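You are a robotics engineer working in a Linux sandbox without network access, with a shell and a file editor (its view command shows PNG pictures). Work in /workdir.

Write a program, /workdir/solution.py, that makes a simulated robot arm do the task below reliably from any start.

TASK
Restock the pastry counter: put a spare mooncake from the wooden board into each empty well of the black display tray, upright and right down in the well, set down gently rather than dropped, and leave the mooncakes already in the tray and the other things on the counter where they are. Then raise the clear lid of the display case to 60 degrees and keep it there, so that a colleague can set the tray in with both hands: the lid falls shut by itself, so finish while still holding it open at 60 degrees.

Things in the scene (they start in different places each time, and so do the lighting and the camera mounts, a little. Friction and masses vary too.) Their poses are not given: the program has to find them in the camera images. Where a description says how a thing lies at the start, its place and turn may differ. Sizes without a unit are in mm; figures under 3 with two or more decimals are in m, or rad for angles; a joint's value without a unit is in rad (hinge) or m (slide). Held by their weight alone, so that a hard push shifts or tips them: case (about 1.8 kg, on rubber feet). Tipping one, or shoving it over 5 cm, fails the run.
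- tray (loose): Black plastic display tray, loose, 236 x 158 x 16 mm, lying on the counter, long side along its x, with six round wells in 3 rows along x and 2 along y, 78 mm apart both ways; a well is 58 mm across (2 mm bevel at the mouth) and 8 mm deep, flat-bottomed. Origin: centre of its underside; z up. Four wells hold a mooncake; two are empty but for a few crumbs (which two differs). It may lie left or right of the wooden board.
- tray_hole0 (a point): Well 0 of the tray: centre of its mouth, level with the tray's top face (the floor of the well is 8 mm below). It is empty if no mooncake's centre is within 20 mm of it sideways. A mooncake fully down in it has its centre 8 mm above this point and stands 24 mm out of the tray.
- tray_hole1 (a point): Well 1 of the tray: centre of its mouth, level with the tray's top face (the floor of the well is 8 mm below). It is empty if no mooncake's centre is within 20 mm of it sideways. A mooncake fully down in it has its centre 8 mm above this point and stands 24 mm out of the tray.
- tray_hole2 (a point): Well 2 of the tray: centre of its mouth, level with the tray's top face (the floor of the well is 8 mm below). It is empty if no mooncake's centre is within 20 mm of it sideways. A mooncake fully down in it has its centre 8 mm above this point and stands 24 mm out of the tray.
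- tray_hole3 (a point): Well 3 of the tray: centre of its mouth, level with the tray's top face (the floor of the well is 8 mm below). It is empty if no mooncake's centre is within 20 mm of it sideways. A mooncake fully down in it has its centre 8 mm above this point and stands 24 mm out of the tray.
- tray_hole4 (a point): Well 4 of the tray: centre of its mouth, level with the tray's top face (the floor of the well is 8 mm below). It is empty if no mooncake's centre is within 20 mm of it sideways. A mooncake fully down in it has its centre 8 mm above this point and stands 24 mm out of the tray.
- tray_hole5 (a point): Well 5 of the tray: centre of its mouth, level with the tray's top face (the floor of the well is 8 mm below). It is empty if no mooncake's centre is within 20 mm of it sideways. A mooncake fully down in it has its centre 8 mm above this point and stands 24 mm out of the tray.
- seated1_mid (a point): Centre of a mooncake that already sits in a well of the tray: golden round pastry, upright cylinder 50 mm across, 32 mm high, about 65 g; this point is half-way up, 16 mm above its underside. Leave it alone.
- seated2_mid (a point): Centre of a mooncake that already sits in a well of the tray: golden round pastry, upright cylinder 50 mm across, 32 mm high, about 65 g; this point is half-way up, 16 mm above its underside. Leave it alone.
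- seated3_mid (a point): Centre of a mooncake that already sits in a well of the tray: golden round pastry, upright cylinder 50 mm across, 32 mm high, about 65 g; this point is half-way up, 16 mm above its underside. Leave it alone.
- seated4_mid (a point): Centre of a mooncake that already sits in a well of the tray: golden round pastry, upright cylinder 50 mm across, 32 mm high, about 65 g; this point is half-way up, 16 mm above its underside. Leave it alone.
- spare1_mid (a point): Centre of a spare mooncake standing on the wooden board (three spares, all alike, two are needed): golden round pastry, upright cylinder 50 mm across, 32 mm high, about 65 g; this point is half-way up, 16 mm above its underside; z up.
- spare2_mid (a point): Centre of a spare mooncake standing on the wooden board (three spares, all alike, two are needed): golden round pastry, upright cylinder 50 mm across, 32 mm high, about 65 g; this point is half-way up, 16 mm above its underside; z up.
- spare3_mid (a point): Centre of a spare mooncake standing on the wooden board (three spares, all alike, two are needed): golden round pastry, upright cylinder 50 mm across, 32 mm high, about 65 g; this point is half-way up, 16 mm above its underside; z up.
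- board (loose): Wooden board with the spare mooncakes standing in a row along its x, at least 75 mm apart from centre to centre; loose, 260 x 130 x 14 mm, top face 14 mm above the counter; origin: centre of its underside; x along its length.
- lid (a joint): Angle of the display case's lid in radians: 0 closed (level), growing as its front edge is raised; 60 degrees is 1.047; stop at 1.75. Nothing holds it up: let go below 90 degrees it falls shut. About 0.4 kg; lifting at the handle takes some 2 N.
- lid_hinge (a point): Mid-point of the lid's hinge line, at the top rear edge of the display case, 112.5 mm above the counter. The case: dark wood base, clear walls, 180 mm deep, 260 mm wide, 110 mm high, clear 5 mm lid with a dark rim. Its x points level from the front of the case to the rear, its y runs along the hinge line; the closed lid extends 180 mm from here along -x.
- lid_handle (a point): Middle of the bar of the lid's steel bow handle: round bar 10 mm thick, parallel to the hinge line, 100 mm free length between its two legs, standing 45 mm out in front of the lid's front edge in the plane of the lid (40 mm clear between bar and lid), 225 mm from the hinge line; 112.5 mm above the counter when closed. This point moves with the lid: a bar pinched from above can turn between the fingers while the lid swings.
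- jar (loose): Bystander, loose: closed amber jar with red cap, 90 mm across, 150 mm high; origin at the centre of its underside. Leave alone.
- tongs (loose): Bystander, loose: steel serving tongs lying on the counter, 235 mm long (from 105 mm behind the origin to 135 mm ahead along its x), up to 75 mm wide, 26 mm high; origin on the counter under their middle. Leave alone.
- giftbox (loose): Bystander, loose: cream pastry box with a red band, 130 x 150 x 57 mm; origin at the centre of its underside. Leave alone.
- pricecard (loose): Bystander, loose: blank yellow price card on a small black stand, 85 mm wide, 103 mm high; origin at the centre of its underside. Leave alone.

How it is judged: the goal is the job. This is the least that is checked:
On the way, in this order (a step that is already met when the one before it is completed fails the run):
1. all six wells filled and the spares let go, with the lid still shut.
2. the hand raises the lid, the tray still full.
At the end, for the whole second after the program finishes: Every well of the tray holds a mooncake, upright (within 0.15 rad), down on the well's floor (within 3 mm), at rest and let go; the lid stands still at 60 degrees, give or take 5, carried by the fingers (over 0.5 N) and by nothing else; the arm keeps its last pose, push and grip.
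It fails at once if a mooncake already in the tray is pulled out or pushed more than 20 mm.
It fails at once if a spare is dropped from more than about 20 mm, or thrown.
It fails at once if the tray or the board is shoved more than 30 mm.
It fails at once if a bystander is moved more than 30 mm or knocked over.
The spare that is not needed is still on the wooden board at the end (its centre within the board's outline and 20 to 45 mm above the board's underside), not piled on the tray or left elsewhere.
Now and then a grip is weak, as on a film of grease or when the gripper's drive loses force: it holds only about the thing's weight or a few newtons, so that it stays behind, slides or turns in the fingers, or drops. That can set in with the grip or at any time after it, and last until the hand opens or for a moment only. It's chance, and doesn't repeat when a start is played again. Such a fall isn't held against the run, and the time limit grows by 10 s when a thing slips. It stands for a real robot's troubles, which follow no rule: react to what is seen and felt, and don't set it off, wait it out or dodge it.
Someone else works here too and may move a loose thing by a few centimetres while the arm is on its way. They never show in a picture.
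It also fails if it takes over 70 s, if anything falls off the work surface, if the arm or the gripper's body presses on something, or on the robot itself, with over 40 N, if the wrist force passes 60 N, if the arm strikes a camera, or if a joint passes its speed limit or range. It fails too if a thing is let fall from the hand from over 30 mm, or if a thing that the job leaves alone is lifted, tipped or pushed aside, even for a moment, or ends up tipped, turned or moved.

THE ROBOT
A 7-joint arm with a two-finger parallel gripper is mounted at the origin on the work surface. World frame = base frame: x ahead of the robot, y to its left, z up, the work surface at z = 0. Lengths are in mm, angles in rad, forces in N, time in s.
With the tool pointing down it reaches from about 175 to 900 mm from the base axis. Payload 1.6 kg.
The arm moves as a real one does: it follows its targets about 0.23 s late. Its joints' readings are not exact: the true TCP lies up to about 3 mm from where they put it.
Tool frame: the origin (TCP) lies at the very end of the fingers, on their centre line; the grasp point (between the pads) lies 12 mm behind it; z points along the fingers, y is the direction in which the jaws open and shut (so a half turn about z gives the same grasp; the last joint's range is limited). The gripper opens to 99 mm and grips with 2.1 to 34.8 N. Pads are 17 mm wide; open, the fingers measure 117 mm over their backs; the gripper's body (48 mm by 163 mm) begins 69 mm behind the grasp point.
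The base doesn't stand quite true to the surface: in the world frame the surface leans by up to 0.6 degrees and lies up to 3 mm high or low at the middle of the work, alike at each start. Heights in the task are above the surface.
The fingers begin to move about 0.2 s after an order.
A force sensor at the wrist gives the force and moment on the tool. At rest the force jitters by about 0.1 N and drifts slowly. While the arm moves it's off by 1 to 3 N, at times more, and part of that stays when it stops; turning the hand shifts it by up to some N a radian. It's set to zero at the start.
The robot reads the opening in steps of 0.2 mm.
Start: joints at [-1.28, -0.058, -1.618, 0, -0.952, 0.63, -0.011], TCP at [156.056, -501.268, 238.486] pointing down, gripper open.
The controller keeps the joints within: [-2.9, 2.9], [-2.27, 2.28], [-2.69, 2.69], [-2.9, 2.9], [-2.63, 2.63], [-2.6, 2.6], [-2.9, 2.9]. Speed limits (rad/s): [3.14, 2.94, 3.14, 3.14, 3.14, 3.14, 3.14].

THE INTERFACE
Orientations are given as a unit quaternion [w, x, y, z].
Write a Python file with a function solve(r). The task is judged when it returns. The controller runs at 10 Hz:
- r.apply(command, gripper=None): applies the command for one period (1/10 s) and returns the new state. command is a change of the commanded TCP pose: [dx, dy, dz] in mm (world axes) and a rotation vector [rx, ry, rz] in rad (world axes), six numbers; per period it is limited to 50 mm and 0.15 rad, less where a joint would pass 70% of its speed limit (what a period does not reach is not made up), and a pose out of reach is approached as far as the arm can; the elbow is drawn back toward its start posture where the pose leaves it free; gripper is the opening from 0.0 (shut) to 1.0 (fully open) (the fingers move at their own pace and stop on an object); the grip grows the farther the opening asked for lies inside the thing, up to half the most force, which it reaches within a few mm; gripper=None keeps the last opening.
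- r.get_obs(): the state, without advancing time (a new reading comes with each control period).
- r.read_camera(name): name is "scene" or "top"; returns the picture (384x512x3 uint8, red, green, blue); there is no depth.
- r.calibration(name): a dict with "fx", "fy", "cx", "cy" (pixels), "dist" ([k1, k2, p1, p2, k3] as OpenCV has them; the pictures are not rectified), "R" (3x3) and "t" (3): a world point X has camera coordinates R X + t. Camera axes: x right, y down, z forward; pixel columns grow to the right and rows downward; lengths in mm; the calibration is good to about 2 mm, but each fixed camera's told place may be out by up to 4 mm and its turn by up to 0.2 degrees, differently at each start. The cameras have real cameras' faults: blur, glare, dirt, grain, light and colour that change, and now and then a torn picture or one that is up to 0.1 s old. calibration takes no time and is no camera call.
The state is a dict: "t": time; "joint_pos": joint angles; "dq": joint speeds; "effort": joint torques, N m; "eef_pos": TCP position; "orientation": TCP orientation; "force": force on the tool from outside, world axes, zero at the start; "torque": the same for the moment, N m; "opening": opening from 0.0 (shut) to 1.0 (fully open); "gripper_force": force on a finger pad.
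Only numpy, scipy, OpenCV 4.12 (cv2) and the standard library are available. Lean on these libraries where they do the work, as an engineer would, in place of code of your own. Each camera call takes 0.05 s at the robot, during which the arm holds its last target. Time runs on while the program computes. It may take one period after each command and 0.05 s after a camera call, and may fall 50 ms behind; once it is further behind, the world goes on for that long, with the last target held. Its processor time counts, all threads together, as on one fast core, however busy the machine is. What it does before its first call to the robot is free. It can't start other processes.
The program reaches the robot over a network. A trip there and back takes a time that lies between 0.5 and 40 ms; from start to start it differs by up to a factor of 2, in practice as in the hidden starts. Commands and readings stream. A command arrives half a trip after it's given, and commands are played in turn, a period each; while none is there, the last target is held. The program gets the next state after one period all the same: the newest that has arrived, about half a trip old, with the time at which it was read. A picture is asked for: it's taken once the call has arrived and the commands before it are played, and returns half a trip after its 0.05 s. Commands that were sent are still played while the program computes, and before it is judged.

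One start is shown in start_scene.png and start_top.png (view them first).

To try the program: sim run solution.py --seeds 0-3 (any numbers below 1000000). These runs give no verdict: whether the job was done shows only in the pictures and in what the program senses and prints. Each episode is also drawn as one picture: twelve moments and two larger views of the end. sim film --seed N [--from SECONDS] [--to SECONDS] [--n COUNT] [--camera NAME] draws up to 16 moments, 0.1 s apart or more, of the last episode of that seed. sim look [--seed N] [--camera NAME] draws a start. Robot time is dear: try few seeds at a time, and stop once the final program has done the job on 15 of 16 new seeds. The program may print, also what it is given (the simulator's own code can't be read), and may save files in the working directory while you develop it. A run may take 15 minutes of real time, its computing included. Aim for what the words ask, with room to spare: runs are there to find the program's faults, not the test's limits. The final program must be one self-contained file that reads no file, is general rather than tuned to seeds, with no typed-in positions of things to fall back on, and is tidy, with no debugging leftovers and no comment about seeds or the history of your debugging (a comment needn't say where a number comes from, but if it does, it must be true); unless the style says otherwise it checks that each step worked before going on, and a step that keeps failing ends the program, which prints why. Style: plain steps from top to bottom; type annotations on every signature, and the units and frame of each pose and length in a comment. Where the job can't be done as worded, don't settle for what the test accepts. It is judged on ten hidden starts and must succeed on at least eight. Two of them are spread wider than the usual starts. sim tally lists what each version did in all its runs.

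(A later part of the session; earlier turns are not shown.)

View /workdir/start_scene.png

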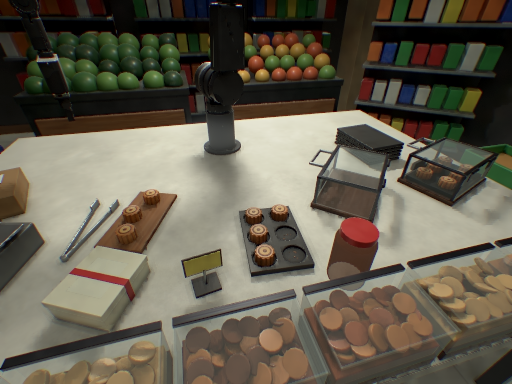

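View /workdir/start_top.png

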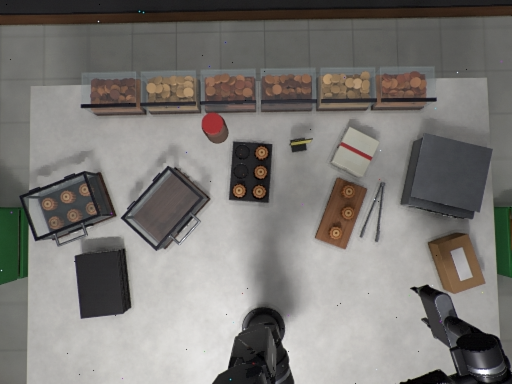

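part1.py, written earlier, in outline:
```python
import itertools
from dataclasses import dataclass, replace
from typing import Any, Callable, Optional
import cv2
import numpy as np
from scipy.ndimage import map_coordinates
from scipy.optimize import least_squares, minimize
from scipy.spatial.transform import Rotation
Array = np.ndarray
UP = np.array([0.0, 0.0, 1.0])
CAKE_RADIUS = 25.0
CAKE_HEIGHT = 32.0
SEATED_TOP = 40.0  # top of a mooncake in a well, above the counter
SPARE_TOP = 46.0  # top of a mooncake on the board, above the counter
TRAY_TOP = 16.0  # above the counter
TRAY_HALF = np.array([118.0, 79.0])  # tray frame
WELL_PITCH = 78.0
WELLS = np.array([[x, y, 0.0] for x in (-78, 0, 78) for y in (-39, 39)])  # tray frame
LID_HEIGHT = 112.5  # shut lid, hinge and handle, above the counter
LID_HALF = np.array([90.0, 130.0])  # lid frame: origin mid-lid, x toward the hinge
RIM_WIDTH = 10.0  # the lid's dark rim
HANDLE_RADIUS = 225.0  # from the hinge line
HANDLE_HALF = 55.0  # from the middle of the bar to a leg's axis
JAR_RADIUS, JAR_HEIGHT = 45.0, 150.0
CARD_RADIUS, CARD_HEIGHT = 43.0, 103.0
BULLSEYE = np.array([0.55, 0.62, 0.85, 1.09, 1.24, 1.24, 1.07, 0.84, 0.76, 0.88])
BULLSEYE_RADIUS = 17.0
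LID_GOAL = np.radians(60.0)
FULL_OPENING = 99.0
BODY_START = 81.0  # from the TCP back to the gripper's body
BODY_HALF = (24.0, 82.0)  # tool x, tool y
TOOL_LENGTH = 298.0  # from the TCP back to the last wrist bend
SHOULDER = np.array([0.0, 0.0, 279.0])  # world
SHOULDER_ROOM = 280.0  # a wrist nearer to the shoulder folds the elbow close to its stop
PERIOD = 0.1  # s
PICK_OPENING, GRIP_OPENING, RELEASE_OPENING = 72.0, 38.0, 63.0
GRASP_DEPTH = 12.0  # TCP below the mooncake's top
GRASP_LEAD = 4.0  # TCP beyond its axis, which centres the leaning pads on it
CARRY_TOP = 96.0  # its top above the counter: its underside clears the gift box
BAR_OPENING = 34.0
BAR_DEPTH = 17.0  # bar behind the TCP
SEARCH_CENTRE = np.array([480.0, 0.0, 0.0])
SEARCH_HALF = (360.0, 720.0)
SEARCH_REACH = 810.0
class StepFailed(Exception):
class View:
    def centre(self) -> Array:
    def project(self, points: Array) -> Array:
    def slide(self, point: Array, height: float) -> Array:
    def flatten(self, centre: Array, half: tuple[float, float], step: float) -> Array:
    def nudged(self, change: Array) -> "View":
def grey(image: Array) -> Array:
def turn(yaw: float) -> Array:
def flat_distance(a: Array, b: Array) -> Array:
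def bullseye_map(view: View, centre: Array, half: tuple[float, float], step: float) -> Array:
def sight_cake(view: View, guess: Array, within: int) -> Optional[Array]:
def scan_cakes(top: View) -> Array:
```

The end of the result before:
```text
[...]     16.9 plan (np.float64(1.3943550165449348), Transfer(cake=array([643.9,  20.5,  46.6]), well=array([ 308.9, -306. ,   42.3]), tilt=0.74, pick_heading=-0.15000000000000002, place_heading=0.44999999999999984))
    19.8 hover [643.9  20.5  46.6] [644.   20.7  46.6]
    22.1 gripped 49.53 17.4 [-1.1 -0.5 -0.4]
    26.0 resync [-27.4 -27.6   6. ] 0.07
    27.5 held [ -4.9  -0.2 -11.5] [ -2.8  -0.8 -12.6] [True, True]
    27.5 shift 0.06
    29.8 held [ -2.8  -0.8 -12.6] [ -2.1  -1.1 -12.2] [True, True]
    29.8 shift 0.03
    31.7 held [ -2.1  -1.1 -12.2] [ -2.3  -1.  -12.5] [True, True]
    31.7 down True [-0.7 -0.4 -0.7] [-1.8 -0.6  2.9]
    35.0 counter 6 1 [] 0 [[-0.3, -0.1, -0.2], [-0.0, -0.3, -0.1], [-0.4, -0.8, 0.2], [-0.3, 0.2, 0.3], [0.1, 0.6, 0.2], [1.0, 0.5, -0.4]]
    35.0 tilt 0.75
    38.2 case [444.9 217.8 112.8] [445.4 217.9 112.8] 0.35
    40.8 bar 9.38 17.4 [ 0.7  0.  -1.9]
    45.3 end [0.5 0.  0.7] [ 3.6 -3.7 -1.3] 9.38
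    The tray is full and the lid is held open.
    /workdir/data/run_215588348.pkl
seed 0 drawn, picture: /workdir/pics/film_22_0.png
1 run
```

View /workdir/pics/film_22_0.png

```bash
cd /workdir; cat > show.py <<'E'
import sys,pickle
from part1 import *
np.set_printoptions(precision=1,suppress=True,linewidth=200)
L=pickle.load(open(sys.argv[1],'rb'))
t0,t1=(float(x) for x in sys.argv[2:4]) if len(sys.argv)>3 else (0,0)
o=[]
for tag,t,a,v in L:
    if tag=='step':
        p=a[0]['eef_pos']
        if t0<=t<=t1: print(round(t,1),p,a[1]-p,a[0]['force'],round(a[0]['opening']*99,1),round(a[0]['gripper_force'],1),np.array2string(a[0]['joint_pos'],precision=2))
    elif t0<=t<=t1: print(tag,a)
    if v and tag!='counter':
        row=[]
        for x in v:
            V=View(*x); u=V.project(p)[0]; im=cv2.resize(cv2.getRectSubPix(V.image,(80,80),(float(u[0]),float(u[1]))),None,fx=3,fy=3,interpolation=cv2.INTER_CUBIC); cv2.putText(im,f'{tag} {t:.1f}',(3,14),0,.5,(0,255,0)); row.append(im)
        o.append(np.vstack(row))
while len(o)%8:o.append(o[0]*0)
cv2.imwrite('v.png',np.vstack([np.hstack(o[i:i+8]) for i in range(0,len(o),8)])[...,::-1])
Q=np.array([a[0]['joint_pos'] for tag,t,a,v in L if tag=='step']);print(np.array2string(np.array([Q.min(0),Q.max(0)]),precision=2))
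E
python3 show.py data/run_215588348.pkl 11.4 13.4;  python3 show.py data/run_215588348.pkl 22.5 26.2; python3 show.py data/run_215588348.pkl 40 46 | grep arc
```

View /workdir/v.png

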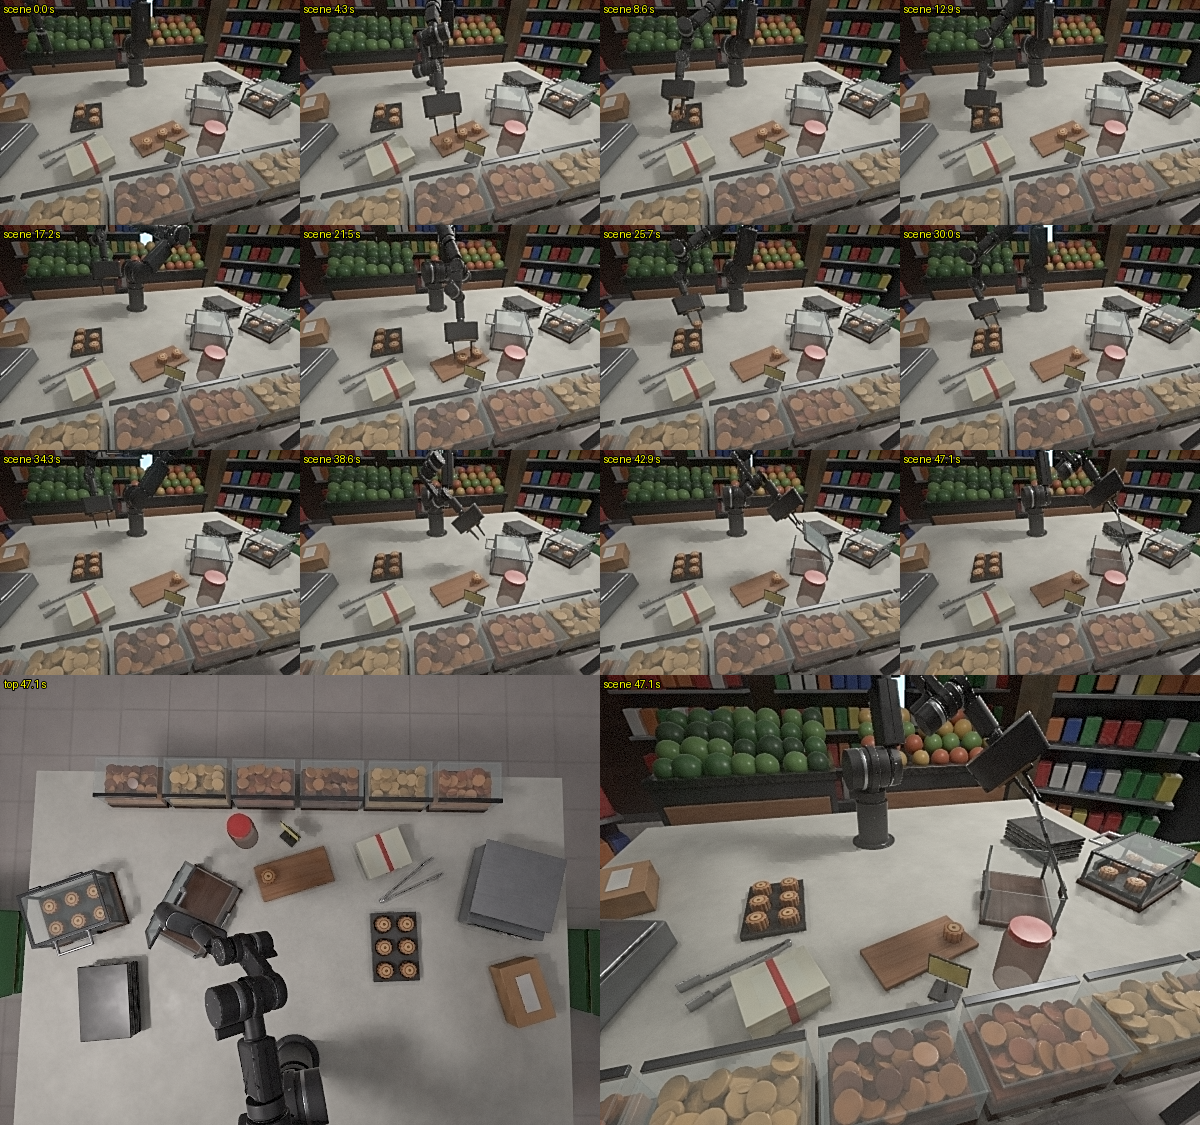

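```text
11.4 [ 472.2 -377.2   45.6] [ 0.1 -0.   0.1] [-1.7 -0.9 -2.4] 49.5 17.4 [-1.   -0.09 -2.28  0.96 -0.51  0.04 -1.43]
held (array([ -4.9,  -0.7, -11.2]), array([ -4.9,  -0.6, -10.9]), [True, True])
shift (0.15137694421698344,)
12.1 [ 472.3 -377.3   45.8] [-0.1  0.  -1.9] [-1.6 -0.6 -2.3] 49.5 17.4 [-1.   -0.09 -2.27  0.96 -0.52  0.04 -1.43]
12.2 [ 472.4 -377.4   45.7] [-0.2  0.1 -3.6] [-1.3 -0.7 -2.2] 49.5 17.4 [-1.   -0.09 -2.27  0.96 -0.52  0.04 -1.43]
12.2 [ 472.6 -377.5   44.9] [-0.4  0.2 -6.3] [-1.5 -0.2 -2.1] 49.5 17.4 [-1.   -0.09 -2.27  0.96 -0.52  0.04 -1.44]
12.3 [ 472.8 -377.5   43.4] [-0.5  0.3 -8.4] [-1.3 -0.  -1.9] 49.5 17.4 [-1.   -0.08 -2.27  0.97 -0.52  0.04 -1.45]
12.4 [ 472.7 -377.6   40.6] [-0.4  0.3 -6.5] [-2.2 -0.4 -1.4] 49.5 17.4 [-1.   -0.08 -2.28  0.98 -0.51  0.04 -1.46]
12.6 [ 472.3 -377.2   37.2] [-0.1 -0.  -4.1] [-1.4  0.  -1.5] 49.5 17.4 [-1.   -0.07 -2.28  0.99 -0.51  0.03 -1.47]
12.7 [ 472.1 -377.    34.8] [ 0.1 -0.3 -2.8] [-1.3 -0.4 -1.8] 49.5 17.4 [-1.   -0.06 -2.28  1.   -0.51  0.03 -1.48]
12.8 [ 472.2 -377.3   33.7] [ 0.  -0.  -2.7] [-1.7 -0.6 -1.6] 49.5 17.4 [-1.   -0.06 -2.28  1.   -0.51  0.03 -1.49]
12.8 [ 472.3 -377.4   32.9] [-0.1  0.2 -2.8] [-1.4 -0.5 -1.8] 49.5 17.4 [-1.   -0.06 -2.28  1.01 -0.51  0.03 -1.49]
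12.9 [ 472.3 -377.4   31.9] [-0.1  0.2 -2.9] [-1.3 -0.9 -1.6] 49.5 17.4 [-1.   -0.05 -2.28  1.01 -0.51  0.03 -1.5 ]
13.1 [ 472.4 -377.5   31. ] [-0.2  0.3 -3. ] [-2.5  0.1  5.2] 49.5 17.4 [-1.   -0.05 -2.28  1.01 -0.51  0.03 -1.5 ]
13.2 [ 472.9 -377.9   31. ] [-0.7  0.6  0.1] [-3.1  1.1  8.6] 49.5 17.4 [-1.   -0.05 -2.28  1.02 -0.51  0.03 -1.51]
13.2 [ 473.1 -378.1   31. ] [-0.9  0.9  0. ] [-2.5  1.   6.3] 49.5 17.4 [-1.   -0.05 -2.28  1.02 -0.51  0.03 -1.51]
13.3 [ 472.9 -378.1   31. ] [-0.7  0.8  0. ] [ 0.  -0.7  2.8] 49.5 17.4 [-1.   -0.05 -2.28  1.02 -0.51  0.02 -1.51]
held (array([ -4.9,  -0.6, -10.9]), array([ -4.7,  -0.5, -11.5]), [True, True])
down (True, array([-0.3,  0.6, -0.4]), array([ 0. , -0.7,  2.8]))
[[-1.43 -0.96 -2.49 -0.85 -1.36 -0.21 -2.21]
 [ 0.19  0.1  -1.62  1.02 -0.4   0.63  1.07]]
22.5 [646.2  19.6  41.7] [ 1.8  0.5 29.5] [-1.6 -0.5 -2.3] 49.5 17.4 [ 0.18 -0.01 -2.22 -0.78 -0.42 -0.11  1.  ]
22.6 [646.8  19.8  51.8] [ 1.2  0.3 28.6] [-2.8 -1.7 -1.9] 49.5 17.4 [ 0.18 -0.03 -2.21 -0.73 -0.44 -0.1   0.95]
22.7 [647.4  19.9  63.1] [ 0.6  0.2 20.9] [-2.2 -0.8 -0.6] 49.5 17.4 [ 0.18 -0.05 -2.2  -0.68 -0.45 -0.1   0.89]
22.8 [648.   20.2  73.3] [-2.  -2.  10.8] [-0.7  0.1 -2.3] 49.5 17.4 [ 0.17 -0.07 -2.19 -0.64 -0.47 -0.1   0.85]
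22.9 [647.9  20.3  79.6] [-7.8 -7.8  4.4] [-2.   0.5 -1.3] 49.5 17.4 [ 0.17 -0.08 -2.19 -0.61 -0.48 -0.1   0.82]
23.0 [646.1  18.8  82.1] [-15.2 -15.1   2. ] [-1.9 -0.5 -1.6] 49.5 17.4 [ 0.17 -0.09 -2.19 -0.58 -0.48 -0.1   0.78]
23.1 [641.7  14.8  82.6] [-22.9 -23.    1.6] [-0.9  0.2 -1.4] 49.5 17.4 [ 0.15 -0.11 -2.2  -0.54 -0.49 -0.11  0.72]
23.2 [633.7   7.6  82.1] [-29.8 -30.2   2.2] [-1.8  0.4 -1.7] 49.5 17.4 [ 0.13 -0.13 -2.21 -0.47 -0.51 -0.13  0.62]
23.3 [623.   -2.6  81.6] [-36.3 -36.5   2.8] [-1.4  0.  -1.5] 49.5 17.4 [ 0.08 -0.16 -2.23 -0.36 -0.53 -0.16  0.47]
23.4 [611.  -14.4  81.1] [-43.3 -43.1   3.5] [-1.6 -0.3 -0.6] 49.5 17.4 [ 0.03 -0.19 -2.25 -0.22 -0.55 -0.19  0.29]
23.5 [598.6 -26.4  80.2] [-51.4 -50.9   4.6] [-0.9  0.7 -3.3] 49.5 17.4 [-0.03 -0.23 -2.27 -0.07 -0.58 -0.2   0.09]
23.6 [585.6 -38.6  78.7] [-60.1 -59.7   6.2] [-0.5  0.2 -2.3] 49.5 17.4 [-0.1  -0.26 -2.29  0.09 -0.6  -0.21 -0.12]
23.7 [571.3 -51.6  76.9] [-68.2 -68.3   8.2] [-1.5 -0.7 -1.2] 49.5 17.4 [-0.18 -0.3  -2.32  0.24 -0.61 -0.19 -0.34]
23.8 [554.9 -66.5  75.3] [-74.7 -75.4   9.9] [ 0.7 -0.3 -1.7] 49.5 17.4 [-0.27 -0.34 -2.36  0.39 -0.62 -0.15 -0.56]
23.9 [536.2 -84.1  74.3] [-78.8 -79.9  11.1] [ 0.  -1.6 -2.6] 49.5 17.4 [-0.38 -0.39 -2.4   0.52 -0.62 -0.09 -0.78]
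24.0 [ 515.9 -104.1   74.5] [-80.9 -81.5  11.1] [-3.6 -0.  -2.8] 49.5 17.4 [-0.5  -0.44 -2.44  0.63 -0.63 -0.01 -0.98]
24.1 [ 495.2 -125.5   75.5] [-81.9 -81.1  10.2] [-1.9 -0.4 -1.5] 49.5 17.4 [-0.62 -0.47 -2.47  0.7  -0.64  0.08 -1.16]
24.2 [ 474.5 -147.    76.8] [-81.7 -79.4   9.1] [ 0.3 -0.  -1.8] 49.5 17.4 [-0.74 -0.49 -2.48  0.75 -0.65  0.16 -1.32]
24.3 [ 453.8 -168.    77.6] [-80.  -76.8   8.5] [-2.8 -1.9 -0.5] 49.5 17.4 [-0.85 -0.49 -2.49  0.78 -0.66  0.24 -1.45]
24.4 [ 433.4 -187.7   77.9] [-76.7 -73.7   8.2] [-3.  -2.2 -0.8] 49.5 17.4 [-0.96 -0.48 -2.48  0.79 -0.68  0.32 -1.57]
24.5 [ 414.3 -206.4   78.6] [-72.6 -69.3   7.7] [-2.5 -3.  -0.4] 49.5 17.4 [-1.05 -0.45 -2.46  0.8  -0.69  0.38 -1.68]
24.6 [ 396.9 -223.5   79.3] [-67.4 -64.    7.1] [-2.  -0.7 -1.9] 49.5 17.4 [-1.12 -0.41 -2.43  0.79 -0.7   0.43 -1.76]
24.7 [ 380.9 -238.7   79.5] [-60.6 -57.7   6.9] [-3.8 -2.  -2. ] 49.5 17.4 [-1.19 -0.37 -2.4   0.78 -0.71  0.48 -1.83]
24.8 [ 367.3 -251.5   79.8] [-52.8 -50.5   6.7] [-1.7 -0.9 -3.1] 49.5 17.4 [-1.24 -0.34 -2.37  0.77 -0.72  0.51 -1.89]
24.9 [ 356.4 -261.8   79.8] [-43.9 -42.2   6.7] [-2.3 -0.8 -2.3] 49.5 17.4 [-1.27 -0.31 -2.35  0.76 -0.72  0.53 -1.93]
25.0 [ 348.6 -269.    79.9] [-36.1 -34.9   6.6] [-1.7 -1.9 -3.3] 49.5 17.4 [-1.3  -0.28 -2.33  0.75 -0.73  0.55 -1.96]
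25.1 [ 344.  -272.9   80. ] [-31.5 -31.1   6.5] [-2.1 -1.9 -2. ] 49.5 17.4 [-1.31 -0.27 -2.31  0.75 -0.74  0.55 -1.98]
25.2 [ 341.9 -274.2   80.4] [-29.3 -29.7   6.1] [-1.7 -2.1 -1.8] 49.5 17.4 [-1.32 -0.26 -2.31  0.74 -0.75  0.55 -1.99]
25.3 [ 341.  -275.1   80.7] [-28.4 -28.8   5.8] [-2.4 -1.4 -1.9] 49.5 17.4 [-1.33 -0.26 -2.3   0.74 -0.76  0.55 -1.99]
25.4 [ 340.5 -275.7   80.8] [-28.  -28.3   5.7] [-1.9 -1.2 -1.9] 49.5 17.4 [-1.33 -0.25 -2.3   0.74 -0.77  0.54 -2.  ]
25.5 [ 340.3 -275.9   80.7] [-27.7 -28.    5.8] [-1.9 -1.4 -1.8] 49.5 17.4 [-1.33 -0.25 -2.3   0.74 -0.77  0.53 -2.  ]
25.6 [ 340.1 -276.1   80.6] [-27.6 -27.8   5.9] [-1.9 -1.5 -1.7] 49.5 17.4 [-1.33 -0.25 -2.3   0.74 -0.78  0.53 -2.  ]
25.7 [ 340.  -276.2   80.5] [-27.5 -27.7   5.9] [-2.1 -1.3 -1.5] 49.5 17.4 [-1.33 -0.25 -2.29  0.74 -0.79  0.52 -2.  ]
25.8 [ 339.9 -276.3   80.5] [-27.4 -27.6   6. ] [-1.8 -1.4 -1.5] 49.5 17.4 [-1.33 -0.24 -2.29  0.74 -0.79  0.51 -2.  ]
25.9 [ 339.9 -276.3   80.5] [-27.4 -27.6   6. ] [-1.8 -1.5 -1.5] 49.5 17.4 [-1.34 -0.24 -2.29  0.74 -0.8   0.51 -2.  ]
26.0 [ 339.9 -276.4   80.5] [-27.4 -27.6   6. ] [-1.9 -1.4 -1.4] 49.5 17.4 [-1.34 -0.24 -2.29  0.74 -0.81  0.5  -2.  ]
resync (array([-27.4, -27.6,   6. ]), 0.06799007894901171)
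26.1 [ 339.9 -276.4   80.5] [-4.3 -4.3  1. ] [-1.9 -1.4 -1.7] 49.5 17.4 [-1.34 -0.24 -2.29  0.74 -0.81  0.5  -2.  ]
[[-1.43 -0.96 -2.49 -0.85 -1.36 -0.21 -2.21]
 [ 0.19  0.1  -1.62  1.02 -0.4   0.63  1.07]]
arc (np.float64(0.0), array([ 0.1, -0.7, -1.8]), np.float64(0.4), array([  5.4,  10.3, -12.4]), 9.4)
arc (np.float64(0.01), array([-0.4, -1.9, -2. ]), np.float64(-0.5), array([  5.4,  10.3, -12.4]), 9.4)
arc (np.float64(0.02), array([-0.4, -2.4, -1.7]), np.float64(-1.8), array([  5.4,  10.3, -12.4]), 9.4)
arc (np.float64(0.04), array([ 0.9, -1.8, -2.1]), np.float64(-2.2), array([  5.4,  10.3, -12.4]), 9.4)
arc (np.float64(0.06), array([ 1.1, -1.6, -2.6]), np.float64(-1.0), array([  5.4,  10.3, -12.4]), 9.4)
arc (np.float64(0.08), array([ 1.1, -2. , -2.7]), np.float64(-0.7), array([  5.4,  10.3, -12.4]), 9.4)
arc (np.float64(0.11), array([ 0.4, -2.1, -3.2]), np.float64(-0.9), array([  5.4,  10.3, -12.4]), 9.4)
arc (np.float64(0.14), array([ 0.6, -2.9, -2.6]), np.float64(-1.3), array([  5.4,  10.3, -12.4]), 9.4)
arc (np.float64(0.17), array([-0.4, -4.1, -3.1]), np.float64(-1.8), array([  5.4,  10.3, -12.4]), 9.4)
arc (np.float64(0.21), array([-1.1, -4.5, -2.1]), np.float64(-3.1), array([  5.4,  10.3, -12.4]), 9.4)
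arc (np.float64(0.25), array([-1.9, -6.3, -1.2]), np.float64(-3.9), array([  5.3,  10.1, -12.4]), 9.4)
arc (np.float64(0.28), array([-1.4, -7.2, -1.9]), np.float64(-5.9), array([  5.1,   9.8, -12.3]), 9.4)
arc (np.float64(0.33), array([-0.8, -5.9, -1.4]), np.float64(-6.0), array([  4.9,   9.4, -12.1]), 9.4)
arc (np.float64(0.37), array([ 0.8, -4.2, -1.6]), np.float64(-4.7), array([  4.8,   9.2, -12. ]), 9.4)
arc (np.float64(0.41), array([ 1.5, -4. , -1.7]), np.float64(-2.4), array([  4.8,   9.2, -12. ]), 9.4)
arc (np.float64(0.46), array([ 1.2, -2.3, -2.6]), np.float64(-1.8), array([  4.8,   9.2, -12. ]), 9.4)
arc (np.float64(0.5), array([ 1.9, -3. , -2.6]), np.float64(0.0), array([  4.8,   9.2, -12. ]), 9.4)
arc (np.float64(0.55), array([ 1.4, -3.9, -2.1]), np.float64(-0.1), array([  4.8,   9.2, -12. ]), 9.4)
arc (np.float64(0.59), array([ 3. , -3.5, -1.3]), np.float64(-1.1), array([  4.8,   9.2, -12. ]), 9.4)
arc (np.float64(0.64), array([ 2.3, -4.4, -1.3]), np.float64(-0.6), array([  4.8,   9.2, -12. ]), 9.4)
arc (np.float64(0.68), array([ 2.5, -4.6, -1.3]), np.float64(-1.4), array([  4.8,   9.2, -12. ]), 9.4)
arc (np.float64(0.72), array([ 2.2, -5.5,  0.4]), np.float64(-1.3), array([  4.8,   9.2, -12. ]), 9.4)
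arc (np.float64(0.76), array([ 1.8, -5. ,  0.4]), np.float64(-3.0), array([  4.8,   9.2, -12. ]), 9.4)
arc (np.float64(0.8), array([ 2.7, -4.7,  0.2]), np.float64(-2.8), array([  4.8,   9.2, -12. ]), 9.4)
arc (np.float64(0.84), array([ 2. , -6.8,  1.5]), np.float64(-2.1), array([  4.8,   9.2, -12. ]), 9.4)
arc (np.float64(0.88), array([ 2.5, -4.6,  0.1]), np.float64(-4.4), array([  4.7,   9.1, -11.9]), 9.4)
arc (np.float64(0.91), array([ 3.3, -4.5,  0.4]), np.float64(-1.9), array([  4.7,   9.1, -11.9]), 9.4)
arc (np.float64(0.94), array([ 3.3, -4.7, -0.5]), np.float64(-1.8), array([  4.7,   9.1, -11.9]), 9.4)
arc (np.float64(0.97), array([ 3.3, -5.1,  0.4]), np.float64(-1.1), array([  4.7,   9.1, -11.9]), 9.4)
arc (np.float64(0.99), array([ 3.1, -5. ,  1.6]), np.float64(-2.0), array([  4.7,   9.1, -11.9]), 9.4)
arc (np.float64(1.01), array([ 3.7, -5. ,  0.7]), np.float64(-2.9), array([  4.7,   9.1, -11.9]), 9.4)
arc (np.float64(1.03), array([ 4. , -4.9,  0.9]), np.float64(-2.0), array([  4.7,   9.1, -11.9]), 9.4)
arc (np.float64(1.04), array([ 3.2, -4.6,  0.2]), np.float64(-2.1), array([  4.7,   9.1, -11.9]), 9.4)
arc (np.float64(1.04), array([ 4.4, -3.7, -0.5]), np.float64(-1.5), array([  4.7,   9.1, -11.9]), 9.4)
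arc (np.float64(1.05), array([ 4.3, -3.7, -1.1]), np.float64(-0.2), array([  4.7,   9.1, -11.9]), 9.4)
```

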